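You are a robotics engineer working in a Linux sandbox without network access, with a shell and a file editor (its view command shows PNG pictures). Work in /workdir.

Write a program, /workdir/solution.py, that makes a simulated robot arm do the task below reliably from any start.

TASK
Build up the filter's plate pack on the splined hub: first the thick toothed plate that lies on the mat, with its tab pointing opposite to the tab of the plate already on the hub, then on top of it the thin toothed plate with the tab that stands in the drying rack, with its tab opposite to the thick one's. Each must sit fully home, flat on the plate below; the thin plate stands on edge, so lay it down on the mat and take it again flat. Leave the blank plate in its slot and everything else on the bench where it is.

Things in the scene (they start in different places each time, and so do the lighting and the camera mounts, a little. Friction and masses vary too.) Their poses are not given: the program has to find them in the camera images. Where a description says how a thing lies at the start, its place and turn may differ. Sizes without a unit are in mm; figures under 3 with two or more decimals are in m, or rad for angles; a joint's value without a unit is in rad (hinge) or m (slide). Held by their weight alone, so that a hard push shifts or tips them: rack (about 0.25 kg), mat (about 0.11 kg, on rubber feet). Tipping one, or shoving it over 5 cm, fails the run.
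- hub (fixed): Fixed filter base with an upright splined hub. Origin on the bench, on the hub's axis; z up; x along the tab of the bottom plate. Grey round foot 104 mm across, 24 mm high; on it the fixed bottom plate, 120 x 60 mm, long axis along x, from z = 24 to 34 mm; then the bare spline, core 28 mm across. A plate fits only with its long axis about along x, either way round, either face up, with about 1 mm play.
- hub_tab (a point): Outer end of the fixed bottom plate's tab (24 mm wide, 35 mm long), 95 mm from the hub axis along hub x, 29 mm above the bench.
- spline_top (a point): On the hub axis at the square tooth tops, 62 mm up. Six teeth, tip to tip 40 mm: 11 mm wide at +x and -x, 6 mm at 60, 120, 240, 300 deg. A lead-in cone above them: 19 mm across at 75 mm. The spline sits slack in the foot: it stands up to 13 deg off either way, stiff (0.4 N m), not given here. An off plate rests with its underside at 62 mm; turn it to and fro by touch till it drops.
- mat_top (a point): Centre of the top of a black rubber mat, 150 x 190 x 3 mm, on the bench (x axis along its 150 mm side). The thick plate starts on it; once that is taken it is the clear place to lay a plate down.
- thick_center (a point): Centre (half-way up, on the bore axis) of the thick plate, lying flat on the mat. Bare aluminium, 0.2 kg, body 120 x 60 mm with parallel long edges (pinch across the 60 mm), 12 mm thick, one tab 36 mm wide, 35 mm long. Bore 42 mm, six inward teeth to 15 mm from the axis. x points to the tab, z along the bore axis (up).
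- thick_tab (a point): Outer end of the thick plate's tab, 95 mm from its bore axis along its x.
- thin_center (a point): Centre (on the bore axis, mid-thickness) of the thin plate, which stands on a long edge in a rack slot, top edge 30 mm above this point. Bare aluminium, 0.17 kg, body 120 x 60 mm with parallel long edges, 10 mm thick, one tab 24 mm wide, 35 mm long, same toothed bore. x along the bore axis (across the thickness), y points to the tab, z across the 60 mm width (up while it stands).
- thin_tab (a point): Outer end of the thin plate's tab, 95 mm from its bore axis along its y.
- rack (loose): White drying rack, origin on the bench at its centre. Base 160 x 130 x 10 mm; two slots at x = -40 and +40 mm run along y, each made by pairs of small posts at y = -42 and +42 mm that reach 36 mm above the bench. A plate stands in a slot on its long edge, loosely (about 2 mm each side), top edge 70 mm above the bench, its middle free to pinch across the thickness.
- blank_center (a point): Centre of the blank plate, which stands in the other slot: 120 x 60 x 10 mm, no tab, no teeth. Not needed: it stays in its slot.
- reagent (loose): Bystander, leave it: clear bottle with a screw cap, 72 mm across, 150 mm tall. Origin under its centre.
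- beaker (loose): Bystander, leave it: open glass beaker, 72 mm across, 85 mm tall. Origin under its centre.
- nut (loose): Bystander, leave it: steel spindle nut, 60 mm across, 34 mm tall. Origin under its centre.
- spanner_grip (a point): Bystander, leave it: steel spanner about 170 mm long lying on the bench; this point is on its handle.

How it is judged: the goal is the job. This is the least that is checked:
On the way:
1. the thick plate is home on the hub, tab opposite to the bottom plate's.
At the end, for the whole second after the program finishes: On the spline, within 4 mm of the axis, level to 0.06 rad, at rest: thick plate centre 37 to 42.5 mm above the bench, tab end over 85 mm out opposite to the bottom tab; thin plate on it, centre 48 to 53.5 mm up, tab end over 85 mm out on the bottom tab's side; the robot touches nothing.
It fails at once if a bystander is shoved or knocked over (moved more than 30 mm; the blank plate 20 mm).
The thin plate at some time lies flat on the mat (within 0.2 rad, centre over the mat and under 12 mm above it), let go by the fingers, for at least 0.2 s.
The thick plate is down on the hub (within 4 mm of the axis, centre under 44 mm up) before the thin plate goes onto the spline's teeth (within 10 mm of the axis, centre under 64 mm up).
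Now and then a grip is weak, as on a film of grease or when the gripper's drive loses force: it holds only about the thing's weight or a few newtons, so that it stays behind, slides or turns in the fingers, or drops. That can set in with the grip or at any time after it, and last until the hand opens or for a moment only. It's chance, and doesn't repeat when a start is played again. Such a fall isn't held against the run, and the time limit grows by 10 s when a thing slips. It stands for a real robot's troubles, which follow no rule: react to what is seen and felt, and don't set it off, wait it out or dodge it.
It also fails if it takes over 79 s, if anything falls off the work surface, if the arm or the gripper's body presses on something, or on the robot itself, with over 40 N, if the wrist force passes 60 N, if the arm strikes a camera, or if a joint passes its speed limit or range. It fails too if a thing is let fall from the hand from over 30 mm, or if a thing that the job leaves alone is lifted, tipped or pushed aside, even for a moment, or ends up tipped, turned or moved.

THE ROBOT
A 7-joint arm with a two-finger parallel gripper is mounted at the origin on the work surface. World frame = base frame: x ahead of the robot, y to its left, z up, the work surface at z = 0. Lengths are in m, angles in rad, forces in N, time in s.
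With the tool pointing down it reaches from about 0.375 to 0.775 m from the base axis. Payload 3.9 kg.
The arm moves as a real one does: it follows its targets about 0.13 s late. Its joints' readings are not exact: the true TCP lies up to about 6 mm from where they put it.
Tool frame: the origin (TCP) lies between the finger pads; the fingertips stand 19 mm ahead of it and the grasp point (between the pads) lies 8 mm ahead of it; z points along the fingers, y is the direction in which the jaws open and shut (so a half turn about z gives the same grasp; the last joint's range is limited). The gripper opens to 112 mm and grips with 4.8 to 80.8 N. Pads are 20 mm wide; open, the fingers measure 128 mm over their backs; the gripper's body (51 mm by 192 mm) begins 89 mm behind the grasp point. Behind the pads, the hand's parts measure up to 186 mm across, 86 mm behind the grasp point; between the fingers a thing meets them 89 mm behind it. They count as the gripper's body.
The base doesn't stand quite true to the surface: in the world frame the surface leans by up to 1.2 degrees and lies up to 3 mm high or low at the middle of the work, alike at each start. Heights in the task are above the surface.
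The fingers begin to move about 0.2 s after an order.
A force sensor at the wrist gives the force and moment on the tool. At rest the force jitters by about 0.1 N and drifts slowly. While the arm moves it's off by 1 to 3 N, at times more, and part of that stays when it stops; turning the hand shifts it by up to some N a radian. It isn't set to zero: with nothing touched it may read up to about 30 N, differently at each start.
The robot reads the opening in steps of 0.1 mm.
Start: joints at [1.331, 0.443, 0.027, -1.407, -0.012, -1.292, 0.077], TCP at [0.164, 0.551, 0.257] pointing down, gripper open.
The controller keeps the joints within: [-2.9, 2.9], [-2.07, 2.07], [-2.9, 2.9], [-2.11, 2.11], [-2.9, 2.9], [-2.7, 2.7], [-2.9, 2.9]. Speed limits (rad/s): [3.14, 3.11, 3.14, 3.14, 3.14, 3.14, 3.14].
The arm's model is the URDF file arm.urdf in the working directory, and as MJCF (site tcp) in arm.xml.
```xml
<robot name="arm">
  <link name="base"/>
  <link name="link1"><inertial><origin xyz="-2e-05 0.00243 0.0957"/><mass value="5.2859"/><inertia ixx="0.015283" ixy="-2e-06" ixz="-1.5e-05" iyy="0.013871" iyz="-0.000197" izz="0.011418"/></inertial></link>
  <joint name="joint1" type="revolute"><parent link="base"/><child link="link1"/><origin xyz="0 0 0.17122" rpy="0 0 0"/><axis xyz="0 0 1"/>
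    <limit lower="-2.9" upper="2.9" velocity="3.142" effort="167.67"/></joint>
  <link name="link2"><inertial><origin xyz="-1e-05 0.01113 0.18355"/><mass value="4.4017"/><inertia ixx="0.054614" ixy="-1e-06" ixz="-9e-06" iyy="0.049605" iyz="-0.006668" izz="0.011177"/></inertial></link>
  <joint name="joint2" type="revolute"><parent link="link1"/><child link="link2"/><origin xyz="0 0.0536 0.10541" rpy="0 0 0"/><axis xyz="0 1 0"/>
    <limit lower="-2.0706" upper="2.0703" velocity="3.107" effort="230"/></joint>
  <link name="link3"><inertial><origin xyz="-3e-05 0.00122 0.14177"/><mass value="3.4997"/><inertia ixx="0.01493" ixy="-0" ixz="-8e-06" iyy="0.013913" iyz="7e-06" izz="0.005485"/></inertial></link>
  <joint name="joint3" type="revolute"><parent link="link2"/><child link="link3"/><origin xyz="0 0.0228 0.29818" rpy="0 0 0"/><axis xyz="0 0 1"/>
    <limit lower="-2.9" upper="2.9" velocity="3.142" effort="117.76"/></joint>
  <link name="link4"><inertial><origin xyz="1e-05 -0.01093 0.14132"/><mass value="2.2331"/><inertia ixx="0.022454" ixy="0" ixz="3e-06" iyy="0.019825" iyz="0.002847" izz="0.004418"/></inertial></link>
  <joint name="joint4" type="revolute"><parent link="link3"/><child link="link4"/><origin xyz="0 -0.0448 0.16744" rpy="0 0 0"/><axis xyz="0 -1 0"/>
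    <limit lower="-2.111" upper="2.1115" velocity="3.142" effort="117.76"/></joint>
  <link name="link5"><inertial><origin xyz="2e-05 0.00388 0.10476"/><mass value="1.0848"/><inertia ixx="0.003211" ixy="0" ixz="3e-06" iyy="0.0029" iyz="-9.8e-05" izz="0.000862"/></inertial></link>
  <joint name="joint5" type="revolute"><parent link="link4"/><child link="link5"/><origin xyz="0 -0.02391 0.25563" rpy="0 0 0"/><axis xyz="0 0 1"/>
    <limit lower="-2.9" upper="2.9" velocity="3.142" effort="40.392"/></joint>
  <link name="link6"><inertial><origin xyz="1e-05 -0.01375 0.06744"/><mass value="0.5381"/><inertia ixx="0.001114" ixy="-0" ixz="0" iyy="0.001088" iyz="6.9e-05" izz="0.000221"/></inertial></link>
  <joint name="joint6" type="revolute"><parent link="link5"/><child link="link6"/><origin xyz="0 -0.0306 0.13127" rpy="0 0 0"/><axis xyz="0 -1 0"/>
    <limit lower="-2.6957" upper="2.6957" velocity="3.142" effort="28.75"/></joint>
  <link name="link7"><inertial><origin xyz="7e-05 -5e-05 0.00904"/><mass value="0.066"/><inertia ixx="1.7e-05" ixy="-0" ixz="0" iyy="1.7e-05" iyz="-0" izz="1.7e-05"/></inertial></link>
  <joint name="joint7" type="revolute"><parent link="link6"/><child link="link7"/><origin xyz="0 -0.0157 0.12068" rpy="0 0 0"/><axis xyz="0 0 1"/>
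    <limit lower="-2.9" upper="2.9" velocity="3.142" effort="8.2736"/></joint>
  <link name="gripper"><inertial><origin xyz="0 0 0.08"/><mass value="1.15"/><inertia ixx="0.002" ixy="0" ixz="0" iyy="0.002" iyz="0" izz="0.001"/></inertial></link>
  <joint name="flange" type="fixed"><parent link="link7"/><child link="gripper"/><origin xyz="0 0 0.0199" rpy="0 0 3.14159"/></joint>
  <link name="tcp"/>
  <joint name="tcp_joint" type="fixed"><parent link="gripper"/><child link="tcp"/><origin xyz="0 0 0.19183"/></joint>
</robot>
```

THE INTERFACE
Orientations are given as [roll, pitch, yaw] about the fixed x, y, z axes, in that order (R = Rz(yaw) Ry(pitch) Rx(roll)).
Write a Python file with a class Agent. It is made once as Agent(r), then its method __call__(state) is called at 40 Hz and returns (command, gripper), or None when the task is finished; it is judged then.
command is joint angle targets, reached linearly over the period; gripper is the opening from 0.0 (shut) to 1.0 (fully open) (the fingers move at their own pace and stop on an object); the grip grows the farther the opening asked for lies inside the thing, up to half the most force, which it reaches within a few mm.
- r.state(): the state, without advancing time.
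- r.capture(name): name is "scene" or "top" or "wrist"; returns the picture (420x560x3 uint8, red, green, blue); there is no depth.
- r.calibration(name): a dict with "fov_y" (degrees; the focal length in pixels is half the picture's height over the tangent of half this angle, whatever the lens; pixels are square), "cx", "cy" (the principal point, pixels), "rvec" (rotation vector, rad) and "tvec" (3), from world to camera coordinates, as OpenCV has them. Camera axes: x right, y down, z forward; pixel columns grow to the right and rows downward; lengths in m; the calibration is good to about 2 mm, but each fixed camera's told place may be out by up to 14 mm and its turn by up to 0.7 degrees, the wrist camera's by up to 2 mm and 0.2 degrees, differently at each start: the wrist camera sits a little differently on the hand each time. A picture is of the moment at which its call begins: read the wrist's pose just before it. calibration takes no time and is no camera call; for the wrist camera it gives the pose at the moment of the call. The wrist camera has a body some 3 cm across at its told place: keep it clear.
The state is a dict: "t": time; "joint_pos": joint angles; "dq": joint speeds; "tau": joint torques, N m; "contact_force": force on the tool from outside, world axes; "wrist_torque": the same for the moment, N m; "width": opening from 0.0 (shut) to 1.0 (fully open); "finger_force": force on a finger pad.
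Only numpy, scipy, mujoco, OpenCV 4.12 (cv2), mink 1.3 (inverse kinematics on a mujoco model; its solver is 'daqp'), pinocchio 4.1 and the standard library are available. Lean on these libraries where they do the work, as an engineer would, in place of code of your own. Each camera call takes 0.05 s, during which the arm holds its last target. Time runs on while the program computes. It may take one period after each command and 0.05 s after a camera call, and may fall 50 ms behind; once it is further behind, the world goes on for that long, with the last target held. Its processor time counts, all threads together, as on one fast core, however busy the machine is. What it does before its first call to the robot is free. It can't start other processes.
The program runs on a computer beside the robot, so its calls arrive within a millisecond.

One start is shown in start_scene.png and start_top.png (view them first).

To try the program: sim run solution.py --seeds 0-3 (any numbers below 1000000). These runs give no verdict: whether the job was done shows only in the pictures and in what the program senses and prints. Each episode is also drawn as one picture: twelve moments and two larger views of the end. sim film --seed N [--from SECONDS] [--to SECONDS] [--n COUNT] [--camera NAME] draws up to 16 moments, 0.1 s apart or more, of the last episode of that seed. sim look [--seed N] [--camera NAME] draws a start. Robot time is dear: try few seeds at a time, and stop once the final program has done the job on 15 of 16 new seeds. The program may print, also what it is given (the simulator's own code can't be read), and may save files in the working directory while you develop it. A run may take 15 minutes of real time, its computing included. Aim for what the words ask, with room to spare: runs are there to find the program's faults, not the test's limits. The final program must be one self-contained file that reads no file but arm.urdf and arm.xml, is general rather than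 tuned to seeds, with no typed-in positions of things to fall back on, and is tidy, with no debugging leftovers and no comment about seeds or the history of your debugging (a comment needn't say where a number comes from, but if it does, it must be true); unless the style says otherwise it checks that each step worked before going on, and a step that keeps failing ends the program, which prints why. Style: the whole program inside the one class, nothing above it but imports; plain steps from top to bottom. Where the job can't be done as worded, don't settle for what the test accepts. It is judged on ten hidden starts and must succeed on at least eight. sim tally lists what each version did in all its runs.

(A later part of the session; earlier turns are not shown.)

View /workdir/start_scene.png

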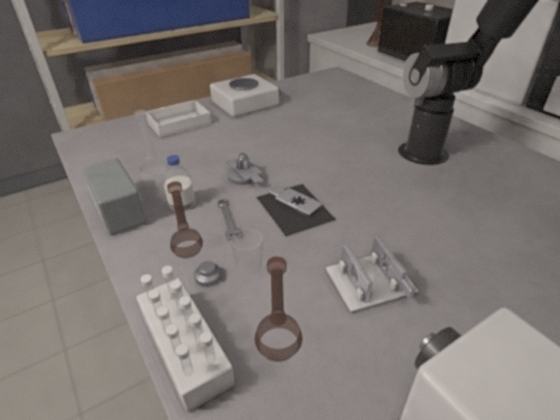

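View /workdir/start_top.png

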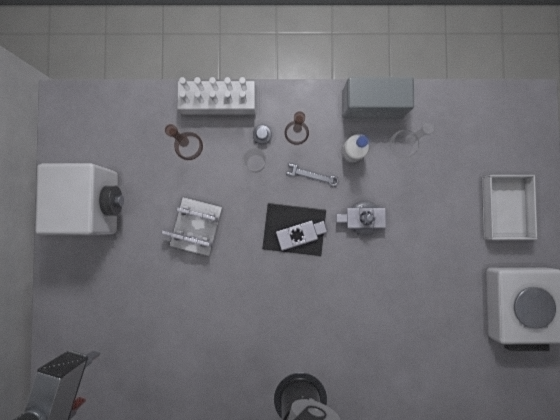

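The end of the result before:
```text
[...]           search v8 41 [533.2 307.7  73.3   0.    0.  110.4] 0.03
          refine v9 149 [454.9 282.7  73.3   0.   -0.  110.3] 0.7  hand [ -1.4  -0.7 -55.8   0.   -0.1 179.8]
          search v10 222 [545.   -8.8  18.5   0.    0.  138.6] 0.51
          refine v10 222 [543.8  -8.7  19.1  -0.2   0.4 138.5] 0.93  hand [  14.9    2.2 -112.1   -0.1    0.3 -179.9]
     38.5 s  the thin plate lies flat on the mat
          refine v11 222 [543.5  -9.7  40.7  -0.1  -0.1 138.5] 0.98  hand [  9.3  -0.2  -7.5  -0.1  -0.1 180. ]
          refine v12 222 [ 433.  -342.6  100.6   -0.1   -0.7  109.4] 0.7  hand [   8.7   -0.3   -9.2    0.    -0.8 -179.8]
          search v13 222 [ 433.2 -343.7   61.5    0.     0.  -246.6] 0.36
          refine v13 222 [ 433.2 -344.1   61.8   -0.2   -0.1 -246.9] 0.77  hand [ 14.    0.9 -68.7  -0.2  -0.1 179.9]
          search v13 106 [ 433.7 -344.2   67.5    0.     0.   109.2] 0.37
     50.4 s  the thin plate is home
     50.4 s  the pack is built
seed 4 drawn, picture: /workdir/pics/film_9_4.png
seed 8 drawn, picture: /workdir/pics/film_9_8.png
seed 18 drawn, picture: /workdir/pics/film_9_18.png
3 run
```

```bash
cd /workdir; python ld.py 1307943 27.3 28.4 3; echo; python ld.py 1307943 30.9 32.2 3; echo; python ld.py 711700 8.5 9.8 3; echo; python ld.py 1307943 10.4 17.5 6;echo; python ld.py 1307943 39.5 43.5 5; python ld.py 1307943
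```

View /workdir/m.png

```text
27.32 [551.1  409.14  66.35] -73.7 err [-0.11  0.05 -0.51] F [0. 0. 0.] M [0. 0. 0.] w 0 40.1 ff 0.0
27.39 [551.1  409.14  66.35] -73.7 err [-0.18  0.08 -0.55] F [0.04 0.06 0.07] M [-0.01 -0.02 -0.  ] w 0 34.9 ff 0.0
27.47 [551.1  409.14  66.35] -73.7 err [-0.22  0.1  -0.57] F [-0.01  0.01  0.09] M [-0.02 -0.01 -0.01] w 0 26.4 ff 0.0
27.54 [551.1  409.14  66.35] -73.7 err [-0.24  0.1  -0.59] F [0.03 0.05 0.17] M [-0.02 -0.02 -0.  ] w 0 17.3 ff 0.0
27.62 [551.1  409.14  66.35] -73.7 err [-0.25  0.1  -0.58] F [-0.1  -0.38  0.06] M [-0.06  0.04 -0.02] w 0 9.7 ff 40.4
27.69 [551.1  409.14  66.58] -73.7 err [-0.25  0.1  -0.83] F [-0.19  0.01  0.79] M [-0.04  0.06 -0.01] w 0 9.7 ff 40.4
27.77 [551.1  409.14  70.11] -73.7 err [-0.24  0.1  -4.35] F [-0.22 -0.05  0.74] M [-0.03  0.05 -0.  ] w 0 9.7 ff 40.4
27.84 [551.1  409.14  77.48] -73.7 err [ -0.26   0.1  -11.73] F [-0.45 -0.11  0.55] M [-0.06  0.11 -0.02] w 0 10.0 ff 7.2
27.92 [551.1  409.14  87.86] -73.7 err [ -1.22  -0.71 -21.28] F [ 0.81  0.4  -1.09] M [ 0.06 -0.14 -0.02] w 0 10.0 ff 5.3
27.99 [551.1  409.14 100.09] -73.7 err [ -2.49  -1.77 -27.62] F [-0.75 -0.19 -2.12] M [ 0.01 -0.17  0.01] w 0 10.0 ff 5.3
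28.07 [551.1  409.14 112.8 ] -73.7 err [ -2.13  -1.45 -28.95] F [-1.15  0.98 -1.89] M [-0.02  0.02  0.01] w 0 10.0 ff 5.3
28.14 [551.1  409.14 120.83] -73.7 err [ -1.18  -0.68 -23.16] F [-0.05  0.74 -0.36] M [-0.01 -0.02 -0.01] w 40 4.3 ff 0.0
28.22 [551.1  409.14 120.83] -73.7 err [-0.21  0.11 -9.87] F [-0.61  0.45  0.9 ] M [-0.04 -0.02  0.01] w 40 0.9 ff 0.0
28.29 [551.1  409.14 120.83] -73.7 err [ 0.46  0.67 -2.12] F [ 0.02 -0.44  1.04] M [-0.01 -0.03 -0.02] w 40 0.4 ff 0.0
28.37 [551.1  409.14 120.83] -73.7 err [ 0.23  0.48 -0.02] F [-0.02 -0.44  0.25] M [-0.03 -0.01  0.  ] w 40 1.3 ff 0.0

30.92 [548.51 408.09  66.35] -73.6 err [ 0.44 -0.37  0.09] F [0. 0. 0.] M [0. 0. 0.] w 0 40.1 ff 0.0
30.99 [548.51 408.09  66.35] -73.6 err [ 0.4  -0.32  0.09] F [-0.01  0.04  0.  ] M [0.01 0.01 0.01] w 0 34.9 ff 0.0
31.07 [548.51 408.09  66.35] -73.6 err [ 0.27 -0.19  0.06] F [-0.14  0.2  -0.04] M [0.01 0.01 0.01] w 0 26.4 ff 0.0
31.14 [548.51 408.09  66.35] -73.6 err [ 0.2  -0.12  0.05] F [0.05 0.04 0.11] M [0.01 0.01 0.01] w 0 17.3 ff 0.0
31.22 [548.51 408.09  66.35] -73.6 err [ 0.22 -0.1   0.08] F [ 0.61 -0.16 -0.28] M [-0.01 -0.03  0.01] w 0 9.7 ff 40.4
31.29 [548.51 408.09  66.58] -73.6 err [ 0.22 -0.1  -0.18] F [0.22 0.16 0.94] M [ 0.05 -0.04 -0.01] w 0 9.7 ff 40.4
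31.37 [548.51 408.09  70.11] -73.6 err [ 0.21 -0.1  -3.7 ] F [0.17 0.2  0.84] M [ 0.06 -0.02  0.  ] w 0 9.7 ff 40.4
31.44 [548.51 408.09  77.48] -73.6 err [  0.19  -0.12 -11.08] F [-0.32 -0.14  0.58] M [-0.04  0.11 -0.  ] w 0 10.0 ff 5.8
31.52 [548.51 408.09  87.86] -73.6 err [ -0.71  -0.91 -21.21] F [ 2.31  1.02 -0.78] M [ 0.2  -0.45 -0.01] w 0 10.0 ff 3.6
31.59 [548.51 408.09 100.09] -73.6 err [ -2.57  -2.45 -28.65] F [ 0.54 -0.79 -2.63] M [ 0.04 -0.21  0.02] w 0 10.0 ff 3.5
31.67 [548.51 408.09 112.8 ] -73.6 err [ -2.32  -2.21 -30.3 ] F [-1.46  1.13 -0.11] M [-0.02  0.07 -0.  ] w 0 10.0 ff 3.5
31.74 [548.51 408.09 120.83] -73.6 err [ -1.32  -1.38 -24.26] F [-0.78  0.53  0.13] M [-0.01  0.    0.01] w 40 5.1 ff 0.0
31.82 [548.51 408.09 120.83] -73.6 err [ -0.24  -0.49 -10.71] F [-0.63  0.04  1.49] M [0.   0.01 0.02] w 40 1.1 ff 0.0
31.89 [548.51 408.09 120.83] -73.6 err [ 0.51  0.13 -2.72] F [0.34 0.2  0.65] M [ 0.01 -0.    0.  ] w 40 0.4 ff 0.0
31.97 [548.51 408.09 120.83] -73.6 err [ 0.35 -0.   -0.39] F [ 0.06 -0.4   0.6 ] M [-0.01  0.01  0.01] w 40 1.3 ff 0.0
32.04 [548.51 408.09 120.83] -73.6 err [-0.02 -0.3  -0.25] F [ 0.04 -0.27  0.42] M [-0.02  0.02  0.  ] w 40 8.2 ff 0.0
32.12 [548.51 408.09 120.83] -73.6 err [-0.09 -0.36 -0.16] F [-0.25 -0.27  0.03] M [-0.02  0.02  0.01] w 40 17.0 ff 0.0
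32.19 [548.51 408.09 120.83] -73.6 err [-0.03 -0.3  -0.03] F [-0.13 -0.31  0.13] M [0.   0.02 0.01] w 40 26.3 ff 0.0

8.50 [520.71  11.77  26.68] 50.3 err [-0.03 -0.   -0.26] F [0. 0. 0.] M [0. 0. 0.] w 84 84.0 ff 5.9
8.57 [520.71  11.77  28.46] 50.3 err [-0.03 -0.   -2.05] F [ 0.06 -0.14  0.28] M [-0.02 -0.    0.01] w 84 84.0 ff 5.9
8.65 [520.71  11.77  29.11] 50.3 err [-0.03 -0.   -2.7 ] F [ 0.09 -0.05  0.34] M [0.01 0.   0.01] w 0 84.0 ff 5.9
8.72 [520.71  11.77  29.11] 50.3 err [-0.04 -0.01 -2.7 ] F [ 0.11 -0.1   0.32] M [0.   0.   0.01] w 0 84.0 ff 5.9
8.80 [520.71  11.77  29.11] 50.3 err [-0.03 -0.01 -2.7 ] F [ 0.15 -0.14  0.28] M [-0.01 -0.   -0.  ] w 0 84.0 ff 5.9
8.88 [520.71  11.77  29.11] 50.3 err [-0.29  0.15 -2.74] F [-3.02  5.23  1.29] M [ 1.2   0.78 -0.09] w 0 83.1 ff 6.5
8.95 [520.71  11.77  29.11] 50.3 err [-0.99  0.06 -2.77] F [-3.56  3.67 -1.9 ] M [ 0.68  0.76 -0.  ] w 0 76.3 ff 4.9
9.03 [520.71  11.77  29.11] 50.3 err [-1.02 -0.01 -2.77] F [-3.32  2.52 -2.6 ] M [0.5  0.63 0.01] w 0 67.6 ff 4.5
9.10 [520.71  11.77  29.11] 50.3 err [-0.92 -0.06 -2.76] F [-0.78 -0.14 -5.44] M [-0.16  0.05  0.04] w 0 59.6 ff 42.9
9.18 [520.71  11.77  29.11] 50.3 err [-0.91 -0.07 -2.75] F [-0.7   0.06 -5.27] M [-0.16 -0.04  0.03] w 0 59.6 ff 43.1
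9.25 [520.71  11.77  30.1 ] 50.3 err [-0.91 -0.08 -3.75] F [-0.82  0.21 -5.23] M [-0.15 -0.06  0.05] w 0 59.6 ff 43.1
9.32 [520.71  11.77  34.77] 50.3 err [-0.89 -0.09 -8.41] F [ 0.15 -0.49 -6.08] M [-0.26 -0.18  0.02] w 0 59.9 ff 13.9
9.40 [520.71  11.77  41.33] 50.3 err [ -1.29  -0.12 -14.71] F [  1.78  -0.85 -13.24] M [-0.48 -0.63  0.02] w 0 59.9 ff 6.9
9.47 [520.71  11.77  46.92] 50.3 err [ -3.65  -0.35 -17.25] F [  0.22  -0.16 -13.77] M [-0.51 -0.6   0.02] w 0 59.9 ff 8.2
9.55 [520.71  11.77  49.11] 50.3 err [ -4.25  -0.37 -13.12] F [ -1.95   0.55 -12.66] M [-0.31 -0.28  0.03] w 0 59.5 ff 8.1
9.62 [520.71  11.77  49.11] 50.3 err [-2.45 -0.21 -6.4 ] F [  0.5   -0.39 -10.81] M [-0.41 -0.49  0.03] w 84 42.5 ff 0.0
9.70 [520.71  11.77  49.11] 50.3 err [-0.81 -0.07 -2.31] F [ -0.03  -0.82 -11.09] M [-0.42 -0.48  0.04] w 84 23.7 ff 0.0
9.78 [520.71  11.77  49.11] 50.3 err [-0.46 -0.04 -0.86] F [  0.29  -0.67 -11.3 ] M [-0.44 -0.45  0.01] w 84 6.6 ff 0.0

10.40 [491.61 -91.2  106.88] 99.2 err [31.81 41.09  2.09] F [0. 0. 0.] M [0. 0. 0.] w 0 59.6 ff 40.4
10.55 [ 485.1  -130.88  106.88] 88.7 err [11.31 43.43  2.74] F [-0.8  -1.37  0.6 ] M [ 0.01  0.05 -0.02] w 0 59.6 ff 40.4
10.70 [ 496.02 -172.1   106.88] 79.5 err [-7.66 45.45  3.64] F [ 0.1  -1.99 -0.39] M [ 0.03  0.09 -0.04] w 0 59.6 ff 40.4
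10.85 [ 513.33 -208.76  106.88] 72.6 err [-14.22  41.38   5.86] F [ 1.15 -1.23  0.38] M [-0.02 -0.06 -0.06] w 0 59.6 ff 40.4
11.00 [ 525.44 -230.92  106.88] 68.9 err [-10.48  27.52   5.44] F [ 2.21 -0.87  1.17] M [-0.09 -0.14 -0.07] w 0 59.6 ff 40.4
11.15 [ 527.12 -233.9   106.88] 68.5 err [-1.17  8.44  4.57] F [ 2.5  -2.74  1.12] M [-0.13 -0.2  -0.08] w 0 59.6 ff 40.4
11.30 [ 527.12 -233.9   106.88] 68.5 err [0.51 2.64 2.82] F [ 1.19 -1.49  0.54] M [-0.02 -0.12 -0.06] w 0 59.6 ff 40.4
11.45 [ 527.12 -233.9   106.88] 68.5 err [0.37 1.35 1.55] F [ 1.46 -0.92  0.64] M [ 0.01 -0.13 -0.06] w 0 59.6 ff 40.4
11.65 [ 527.31 -233.52   99.82] 68.5 err [-0.28  0.14  7.16] F [ 1.68 -1.23  0.82] M [ 0.01 -0.14 -0.06] w 0 59.6 ff 40.4
11.80 [ 527.49 -233.13   92.76] 68.5 err [ 1.57 -1.04  8.86] F [ 2.62 -1.66  1.09] M [-0.03 -0.22 -0.07] w 0 59.6 ff 40.4
11.95 [ 527.49 -233.13   92.76] 68.5 err [ 0.37 -0.6   1.37] F [ 1.18 -1.47  0.7 ] M [ 0.02 -0.12 -0.07] w 0 59.6 ff 40.4
12.10 [ 527.49 -233.13   92.26] 68.5 err [ 0.12 -0.51  0.7 ] F [ 1.49 -1.48  0.66] M [-0.01 -0.14 -0.06] w 0 59.6 ff 40.4
12.25 [ 527.49 -233.13   90.76] 68.5 err [ 0.08 -0.5   1.78] F [ 1.62 -1.04  0.49] M [ 0.01 -0.14 -0.06] w 0 59.6 ff 40.4
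12.40 [ 527.49 -233.13   89.3 ] 68.5 err [-0.03 -0.46  1.81] F [ 1.61 -1.49  0.85] M [ 0.02 -0.13 -0.07] w 0 59.6 ff 40.4
12.55 [ 527.49 -233.13   87.8 ] 68.5 err [-0.18 -0.41  1.53] F [ 1.63 -1.37  0.49] M [ 0.   -0.14 -0.07] w 0 59.6 ff 40.4
12.70 [ 527.49 -233.13   86.31] 68.5 err [-0.2  -0.4   1.48] F [ 1.37 -1.18  0.86] M [ 0.01 -0.13 -0.07] w 0 59.6 ff 40.4
12.85 [ 527.49 -233.13   84.82] 68.5 err [-0.2  -0.4   1.49] F [ 1.34 -1.43  0.75] M [ 0.01 -0.13 -0.06] w 0 59.6 ff 40.4
13.00 [ 527.49 -233.13   83.34] 68.5 err [-0.21 -0.4   1.48] F [ 1.55 -1.15  0.84] M [ 0.04 -0.14 -0.07] w 0 59.6 ff 40.4
13.15 [ 527.49 -233.13   81.85] 68.5 err [-0.26 -0.61  1.52] F [ 1.32 -1.37  0.66] M [ 0.02 -0.13 -0.07] w 0 59.6 ff 40.4
13.30 [ 527.49 -233.13   80.37] 68.5 err [-0.26 -0.61  1.51] F [ 1.38 -1.08  1.12] M [-0.01 -0.13 -0.06] w 0 59.6 ff 40.4
13.45 [ 527.49 -233.13   78.92] 68.5 err [-0.26 -0.61  1.48] F [ 1.55 -1.2   1.  ] M [ 0.01 -0.12 -0.07] w 0 59.6 ff 40.4
13.60 [ 527.49 -233.13   77.43] 68.5 err [-0.25 -0.61  1.51] F [ 1.29 -1.28  0.73] M [ 0.01 -0.14 -0.07] w 0 59.6 ff 40.4
13.75 [ 527.18 -233.01   75.94] 67.0 err [ 0.21 -0.43  1.48] F [ 1.37 -1.57  0.68] M [ 0.01 -0.14 -0.05] w 0 59.6 ff 40.4
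13.90 [ 526.58 -232.74   74.44] 64.0 err [ 0.55 -0.43  1.44] F [ 1.49 -1.1   0.5 ] M [ 0.03 -0.14 -0.05] w 0 59.6 ff 40.4
14.05 [ 526.   -232.45   72.98] 61.0 err [ 0.48 -0.43  1.42] F [1.41 0.34 1.24] M [ 0.32 -0.14 -0.05] w 0 59.6 ff 40.4
14.20 [ 525.43 -232.07   71.91] 57.9 err [ 0.73 -0.18  1.33] F [1.19 1.72 6.58] M [ 0.8  -0.14  0.36] w 0 59.6 ff 40.4
14.35 [ 524.88 -231.63   71.21] 54.9 err [ 0.71 -0.34  1.21] F [1.42 3.82 6.15] M [ 1.22 -0.27  0.35] w 0 59.6 ff 40.4
14.50 [ 524.72 -231.42   70.6 ] 54.0 err [ 0.33 -0.19  1.01] F [1.71 2.74 6.95] M [ 1.05 -0.26  0.34] w 0 59.6 ff 40.4
14.65 [ 525.16 -231.6    69.79] 56.5 err [-0.21  0.04  1.41] F [1.96 3.31 4.33] M [ 1.07 -0.29  0.18] w 0 59.6 ff 40.4
14.80 [ 525.16 -231.59   67.25] 56.5 err [ 0.04 -0.21  2.13] F [ 1.3  -0.95  1.25] M [ 0.23 -0.12 -0.04] w 0 59.6 ff 40.4
14.95 [ 525.16 -231.59   64.57] 56.5 err [0.21 0.22 2.27] F [ 1.19 -2.37  0.85] M [-0.21 -0.12 -0.06] w 0 59.6 ff 40.4
15.10 [ 525.16 -231.59   61.94] 56.5 err [0.38 0.32 2.46] F [ 0.87 -3.71  1.04] M [-0.49 -0.03 -0.03] w 0 59.6 ff 40.4
15.25 [ 525.16 -231.59   60.54] 56.5 err [0.37 0.37 1.41] F [ 0.94 -4.59  1.37] M [-0.66  0.01 -0.02] w 0 59.6 ff 40.4
15.40 [ 525.16 -231.61   59.42] 56.5 err [0.37 0.42 1.07] F [ 0.8  -4.7   1.52] M [-0.67  0.02 -0.02] w 0 59.6 ff 40.4
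15.55 [ 525.16 -231.61   58.28] 56.5 err [0.28 0.35 1.11] F [ 1.22 -3.29  1.06] M [-0.38 -0.11 -0.06] w 0 59.6 ff 40.4
15.70 [ 525.16 -231.61   57.13] 56.5 err [0.2  0.32 1.12] F [ 1.24 -2.68  1.18] M [-0.26 -0.16 -0.06] w 0 59.6 ff 40.4
15.85 [ 525.16 -231.61   56.28] 56.5 err [0.19 0.28 1.12] F [ 1.22 -1.04  6.19] M [ 0.01  0.1  -0.11] w 0 59.6 ff 40.4
16.00 [ 525.16 -231.61   56.22] 56.5 err [0.2  0.25 1.07] F [ 1.19  0.02 11.22] M [ 0.28  0.26 -0.12] w 84 59.6 ff 40.4
16.15 [ 525.16 -231.61   56.22] 56.5 err [0.49 0.13 0.82] F [ 1.31 -1.61  3.96] M [-0.   -0.17 -0.08] w 84 62.3 ff 0.0
16.30 [ 525.16 -231.61   56.22] 56.5 err [ 0.15  0.26 -0.09] F [ 0.98 -1.59  2.98] M [ 0.02 -0.15 -0.07] w 84 79.2 ff 0.0
16.45 [ 525.16 -231.61   59.4 ] 56.5 err [ 0.12  0.26 -3.35] F [ 1.02 -1.58  3.14] M [ 0.01 -0.14 -0.07] w 84 83.8 ff 0.0
16.60 [ 525.16 -231.61   81.5 ] 56.5 err [ -1.64   0.91 -24.88] F [ 2.19 -3.03  1.56] M [-0.03 -0.21 -0.07] w 84 84.0 ff 0.0
16.75 [ 525.16 -231.61  110.44] 56.5 err [ -3.44   1.49 -34.34] F [ 1.91 -1.25  2.13] M [ 0.03 -0.18 -0.06] w 84 84.0 ff 0.0
16.90 [ 525.16 -231.61  126.24] 56.5 err [ -2.09   0.43 -21.73] F [ 1.3  -0.94  4.59] M [ 0.01 -0.14 -0.08] w 84 84.0 ff 0.0
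17.05 [ 523.9  -233.88  126.6 ] 56.8 err [ 0.2   2.31 -5.35] F [ 1.98 -0.83  4.13] M [ 0.03 -0.14 -0.08] w 84 84.0 ff 0.0
17.20 [ 523.81 -234.04  126.6 ] 56.8 err [ 0.26  2.49 -1.96] F [ 1.26 -1.33  3.38] M [ 0.01 -0.12 -0.07] w 84 84.0 ff 0.0

39.51 [624.86  14.44  72.9 ] -88.6 err [1.46 0.44 6.58] F [0. 0. 0.] M [0. 0. 0.] w 0 9.7 ff 40.4
39.63 [624.86  14.44  70.9 ] -88.6 err [0.84 0.39 4.96] F [ 0.43  0.24 -0.49] M [ 0.02  0.02 -0.01] w 0 9.7 ff 40.4
39.76 [624.86  14.44  68.9 ] -88.6 err [0.32 0.37 3.43] F [-0.35  0.52 -0.55] M [ 0.    0.04 -0.01] w 0 9.7 ff 40.4
39.88 [624.86  14.44  66.9 ] -88.6 err [0.13 0.38 2.73] F [-0.45  0.4  -0.47] M [ 0.02  0.04 -0.02] w 0 9.7 ff 40.4
40.01 [624.86  14.44  64.9 ] -88.6 err [0.06 0.41 2.49] F [-0.2   0.05 -0.02] M [ 0.01  0.04 -0.01] w 0 9.7 ff 40.4
40.13 [624.86  14.44  62.9 ] -88.6 err [0.04 0.44 2.4 ] F [-0.17 -0.03 -0.33] M [ 0.01  0.03 -0.02] w 0 9.7 ff 40.4
40.26 [624.86  14.44  60.9 ] -88.6 err [0.03 0.48 2.37] F [ 0.15  0.25 -0.27] M [ 0.01  0.03 -0.  ] w 0 9.7 ff 40.4
40.38 [624.86  14.44  58.9 ] -88.6 err [0.02 0.51 2.36] F [-0.13  0.04  0.08] M [ 0.    0.04 -0.01] w 0 9.7 ff 40.4
40.51 [624.86  14.44  56.9 ] -88.6 err [0.02 0.55 2.36] F [-0.19 -0.4  -0.26] M [-0.01  0.02 -0.01] w 0 9.7 ff 40.4
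40.63 [624.86  14.44  54.9 ] -88.6 err [0.02 0.59 2.36] F [ 0.17  0.19 -0.27] M [ 0.01  0.02 -0.01] w 0 9.7 ff 40.4
40.76 [624.86  14.44  57.49] -88.6 err [ 0.41  0.66 -1.18] F [-5.07  0.71 11.63] M [0.14 0.02 0.06] w 0 9.7 ff 40.4
40.88 [624.86  14.44  58.49] -88.6 err [ 0.42  0.67 -2.19] F [-5.3   0.8  11.91] M [0.14 0.01 0.07] w 10 9.7 ff 40.4
41.01 [624.86  14.44  58.49] -88.6 err [ 0.42  0.66 -2.18] F [-5.2   0.87 11.91] M [ 0.16 -0.01  0.03] w 21 9.7 ff 40.4
41.13 [624.86  14.44  58.49] -88.6 err [ 0.31  0.66 -2.34] F [-1.22  0.18  0.15] M [ 0.01  0.05 -0.01] w 32 10.8 ff 0.1
41.26 [624.86  14.44  58.49] -88.6 err [-0.3   0.57 -2.6 ] F [ 0.03 -0.31  1.07] M [ 0.02 -0.08 -0.02] w 43 20.1 ff 0.2
41.38 [624.86  14.44  58.49] -88.6 err [-1.06  0.48 -2.98] F [-0.09 -0.08  0.86] M [ 0.01 -0.07 -0.03] w 54 31.0 ff 0.2
41.51 [624.86  14.44  58.49] -88.6 err [-1.47  0.43 -3.16] F [-0.04 -0.05  0.41] M [ 0.01 -0.08 -0.02] w 66 42.1 ff 0.2
41.63 [624.86  14.44  58.49] -88.6 err [-1.27  0.44 -2.1 ] F [-0.29  0.07  0.86] M [ 0.   -0.08 -0.01] w 77 53.1 ff 0.2
41.76 [624.86  14.44  58.49] -88.6 err [-1.07  0.45 -1.19] F [-0.35 -0.07  0.89] M [ 0.01 -0.07 -0.01] w 88 64.2 ff 0.2
41.88 [624.86  14.44  58.49] -88.6 err [-1.    0.46 -0.82] F [-0.23 -0.19  0.73] M [ 0.02 -0.07  0.  ] w 99 75.3 ff 0.2
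42.01 [624.86  14.44  58.49] -88.6 err [-0.99  0.46 -0.7 ] F [-0.53 -0.18  0.57] M [ 0.01 -0.02 -0.02] w 110 86.3 ff 0.3
42.13 [624.86  14.44  58.49] -88.6 err [-0.3   0.53 -0.24] F [-0.2  -0.18  0.8 ] M [ 0.01 -0.05 -0.01] w 112 97.4 ff 0.3
42.26 [624.86  14.44  58.49] -88.6 err [-0.05  0.56 -0.05] F [-0.06 -0.16  1.56] M [ 0.   -0.15 -0.01] w 112 108.4 ff 0.0
42.38 [623.45  14.41  58.84] -88.6 err [ 1.5   0.61 -0.26] F [-0.11 -0.02  1.51] M [ 0.01 -0.14 -0.01] w 112 111.7 ff 0.0
42.51 [614.26  14.18  61.13] -88.6 err [10.85  0.87 -1.19] F [1.47 0.14 1.77] M [ 0.02 -0.29  0.01] w 112 112.0 ff 0.0
42.63 [612.86  14.14  64.76] -88.6 err [ 4.53 -0.05 -3.46] F [-0.34 -0.59  1.21] M [ 0.   -0.09 -0.02] w 112 112.0 ff 0.0
42.76 [612.86  14.14  79.82] -88.6 err [  2.14  -0.34 -14.15] F [1.84 0.25 1.29] M [ 0.01 -0.26  0.01] w 112 112.0 ff 0.0
42.88 [612.86  14.14  91.11] -88.6 err [ -2.17  -1.16 -15.89] F [-0.44 -0.24  0.72] M [ 0.01 -0.04 -0.02] w 112 112.0 ff 0.0
43.01 [612.88  14.37  92.82] -88.6 err [-0.25 -1.29 -4.23] F [ 0.38 -0.27  1.8 ] M [ 0.02 -0.21 -0.02] w 112 112.0 ff 0.0
43.13 [612.96  15.24  97.91] -88.6 err [-1.01 -2.25 -5.05] F [-0.49  0.03  0.22] M [-0.   -0.08 -0.02] w 112 112.0 ff 0.0
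43.26 [613.07  16.56 105.62] -88.6 err [-0.45 -2.8  -4.91] F [-0.13 -1.12  0.39] M [-0.   -0.17 -0.01] w 112 112.0 ff 0.0
43.38 [613.2   18.02 114.14] -88.6 err [ 0.78 -2.1  -4.26] F [-0.52 -0.45  1.57] M [ 0.02 -0.3  -0.02] w 112 112.0 ff 0.0
```

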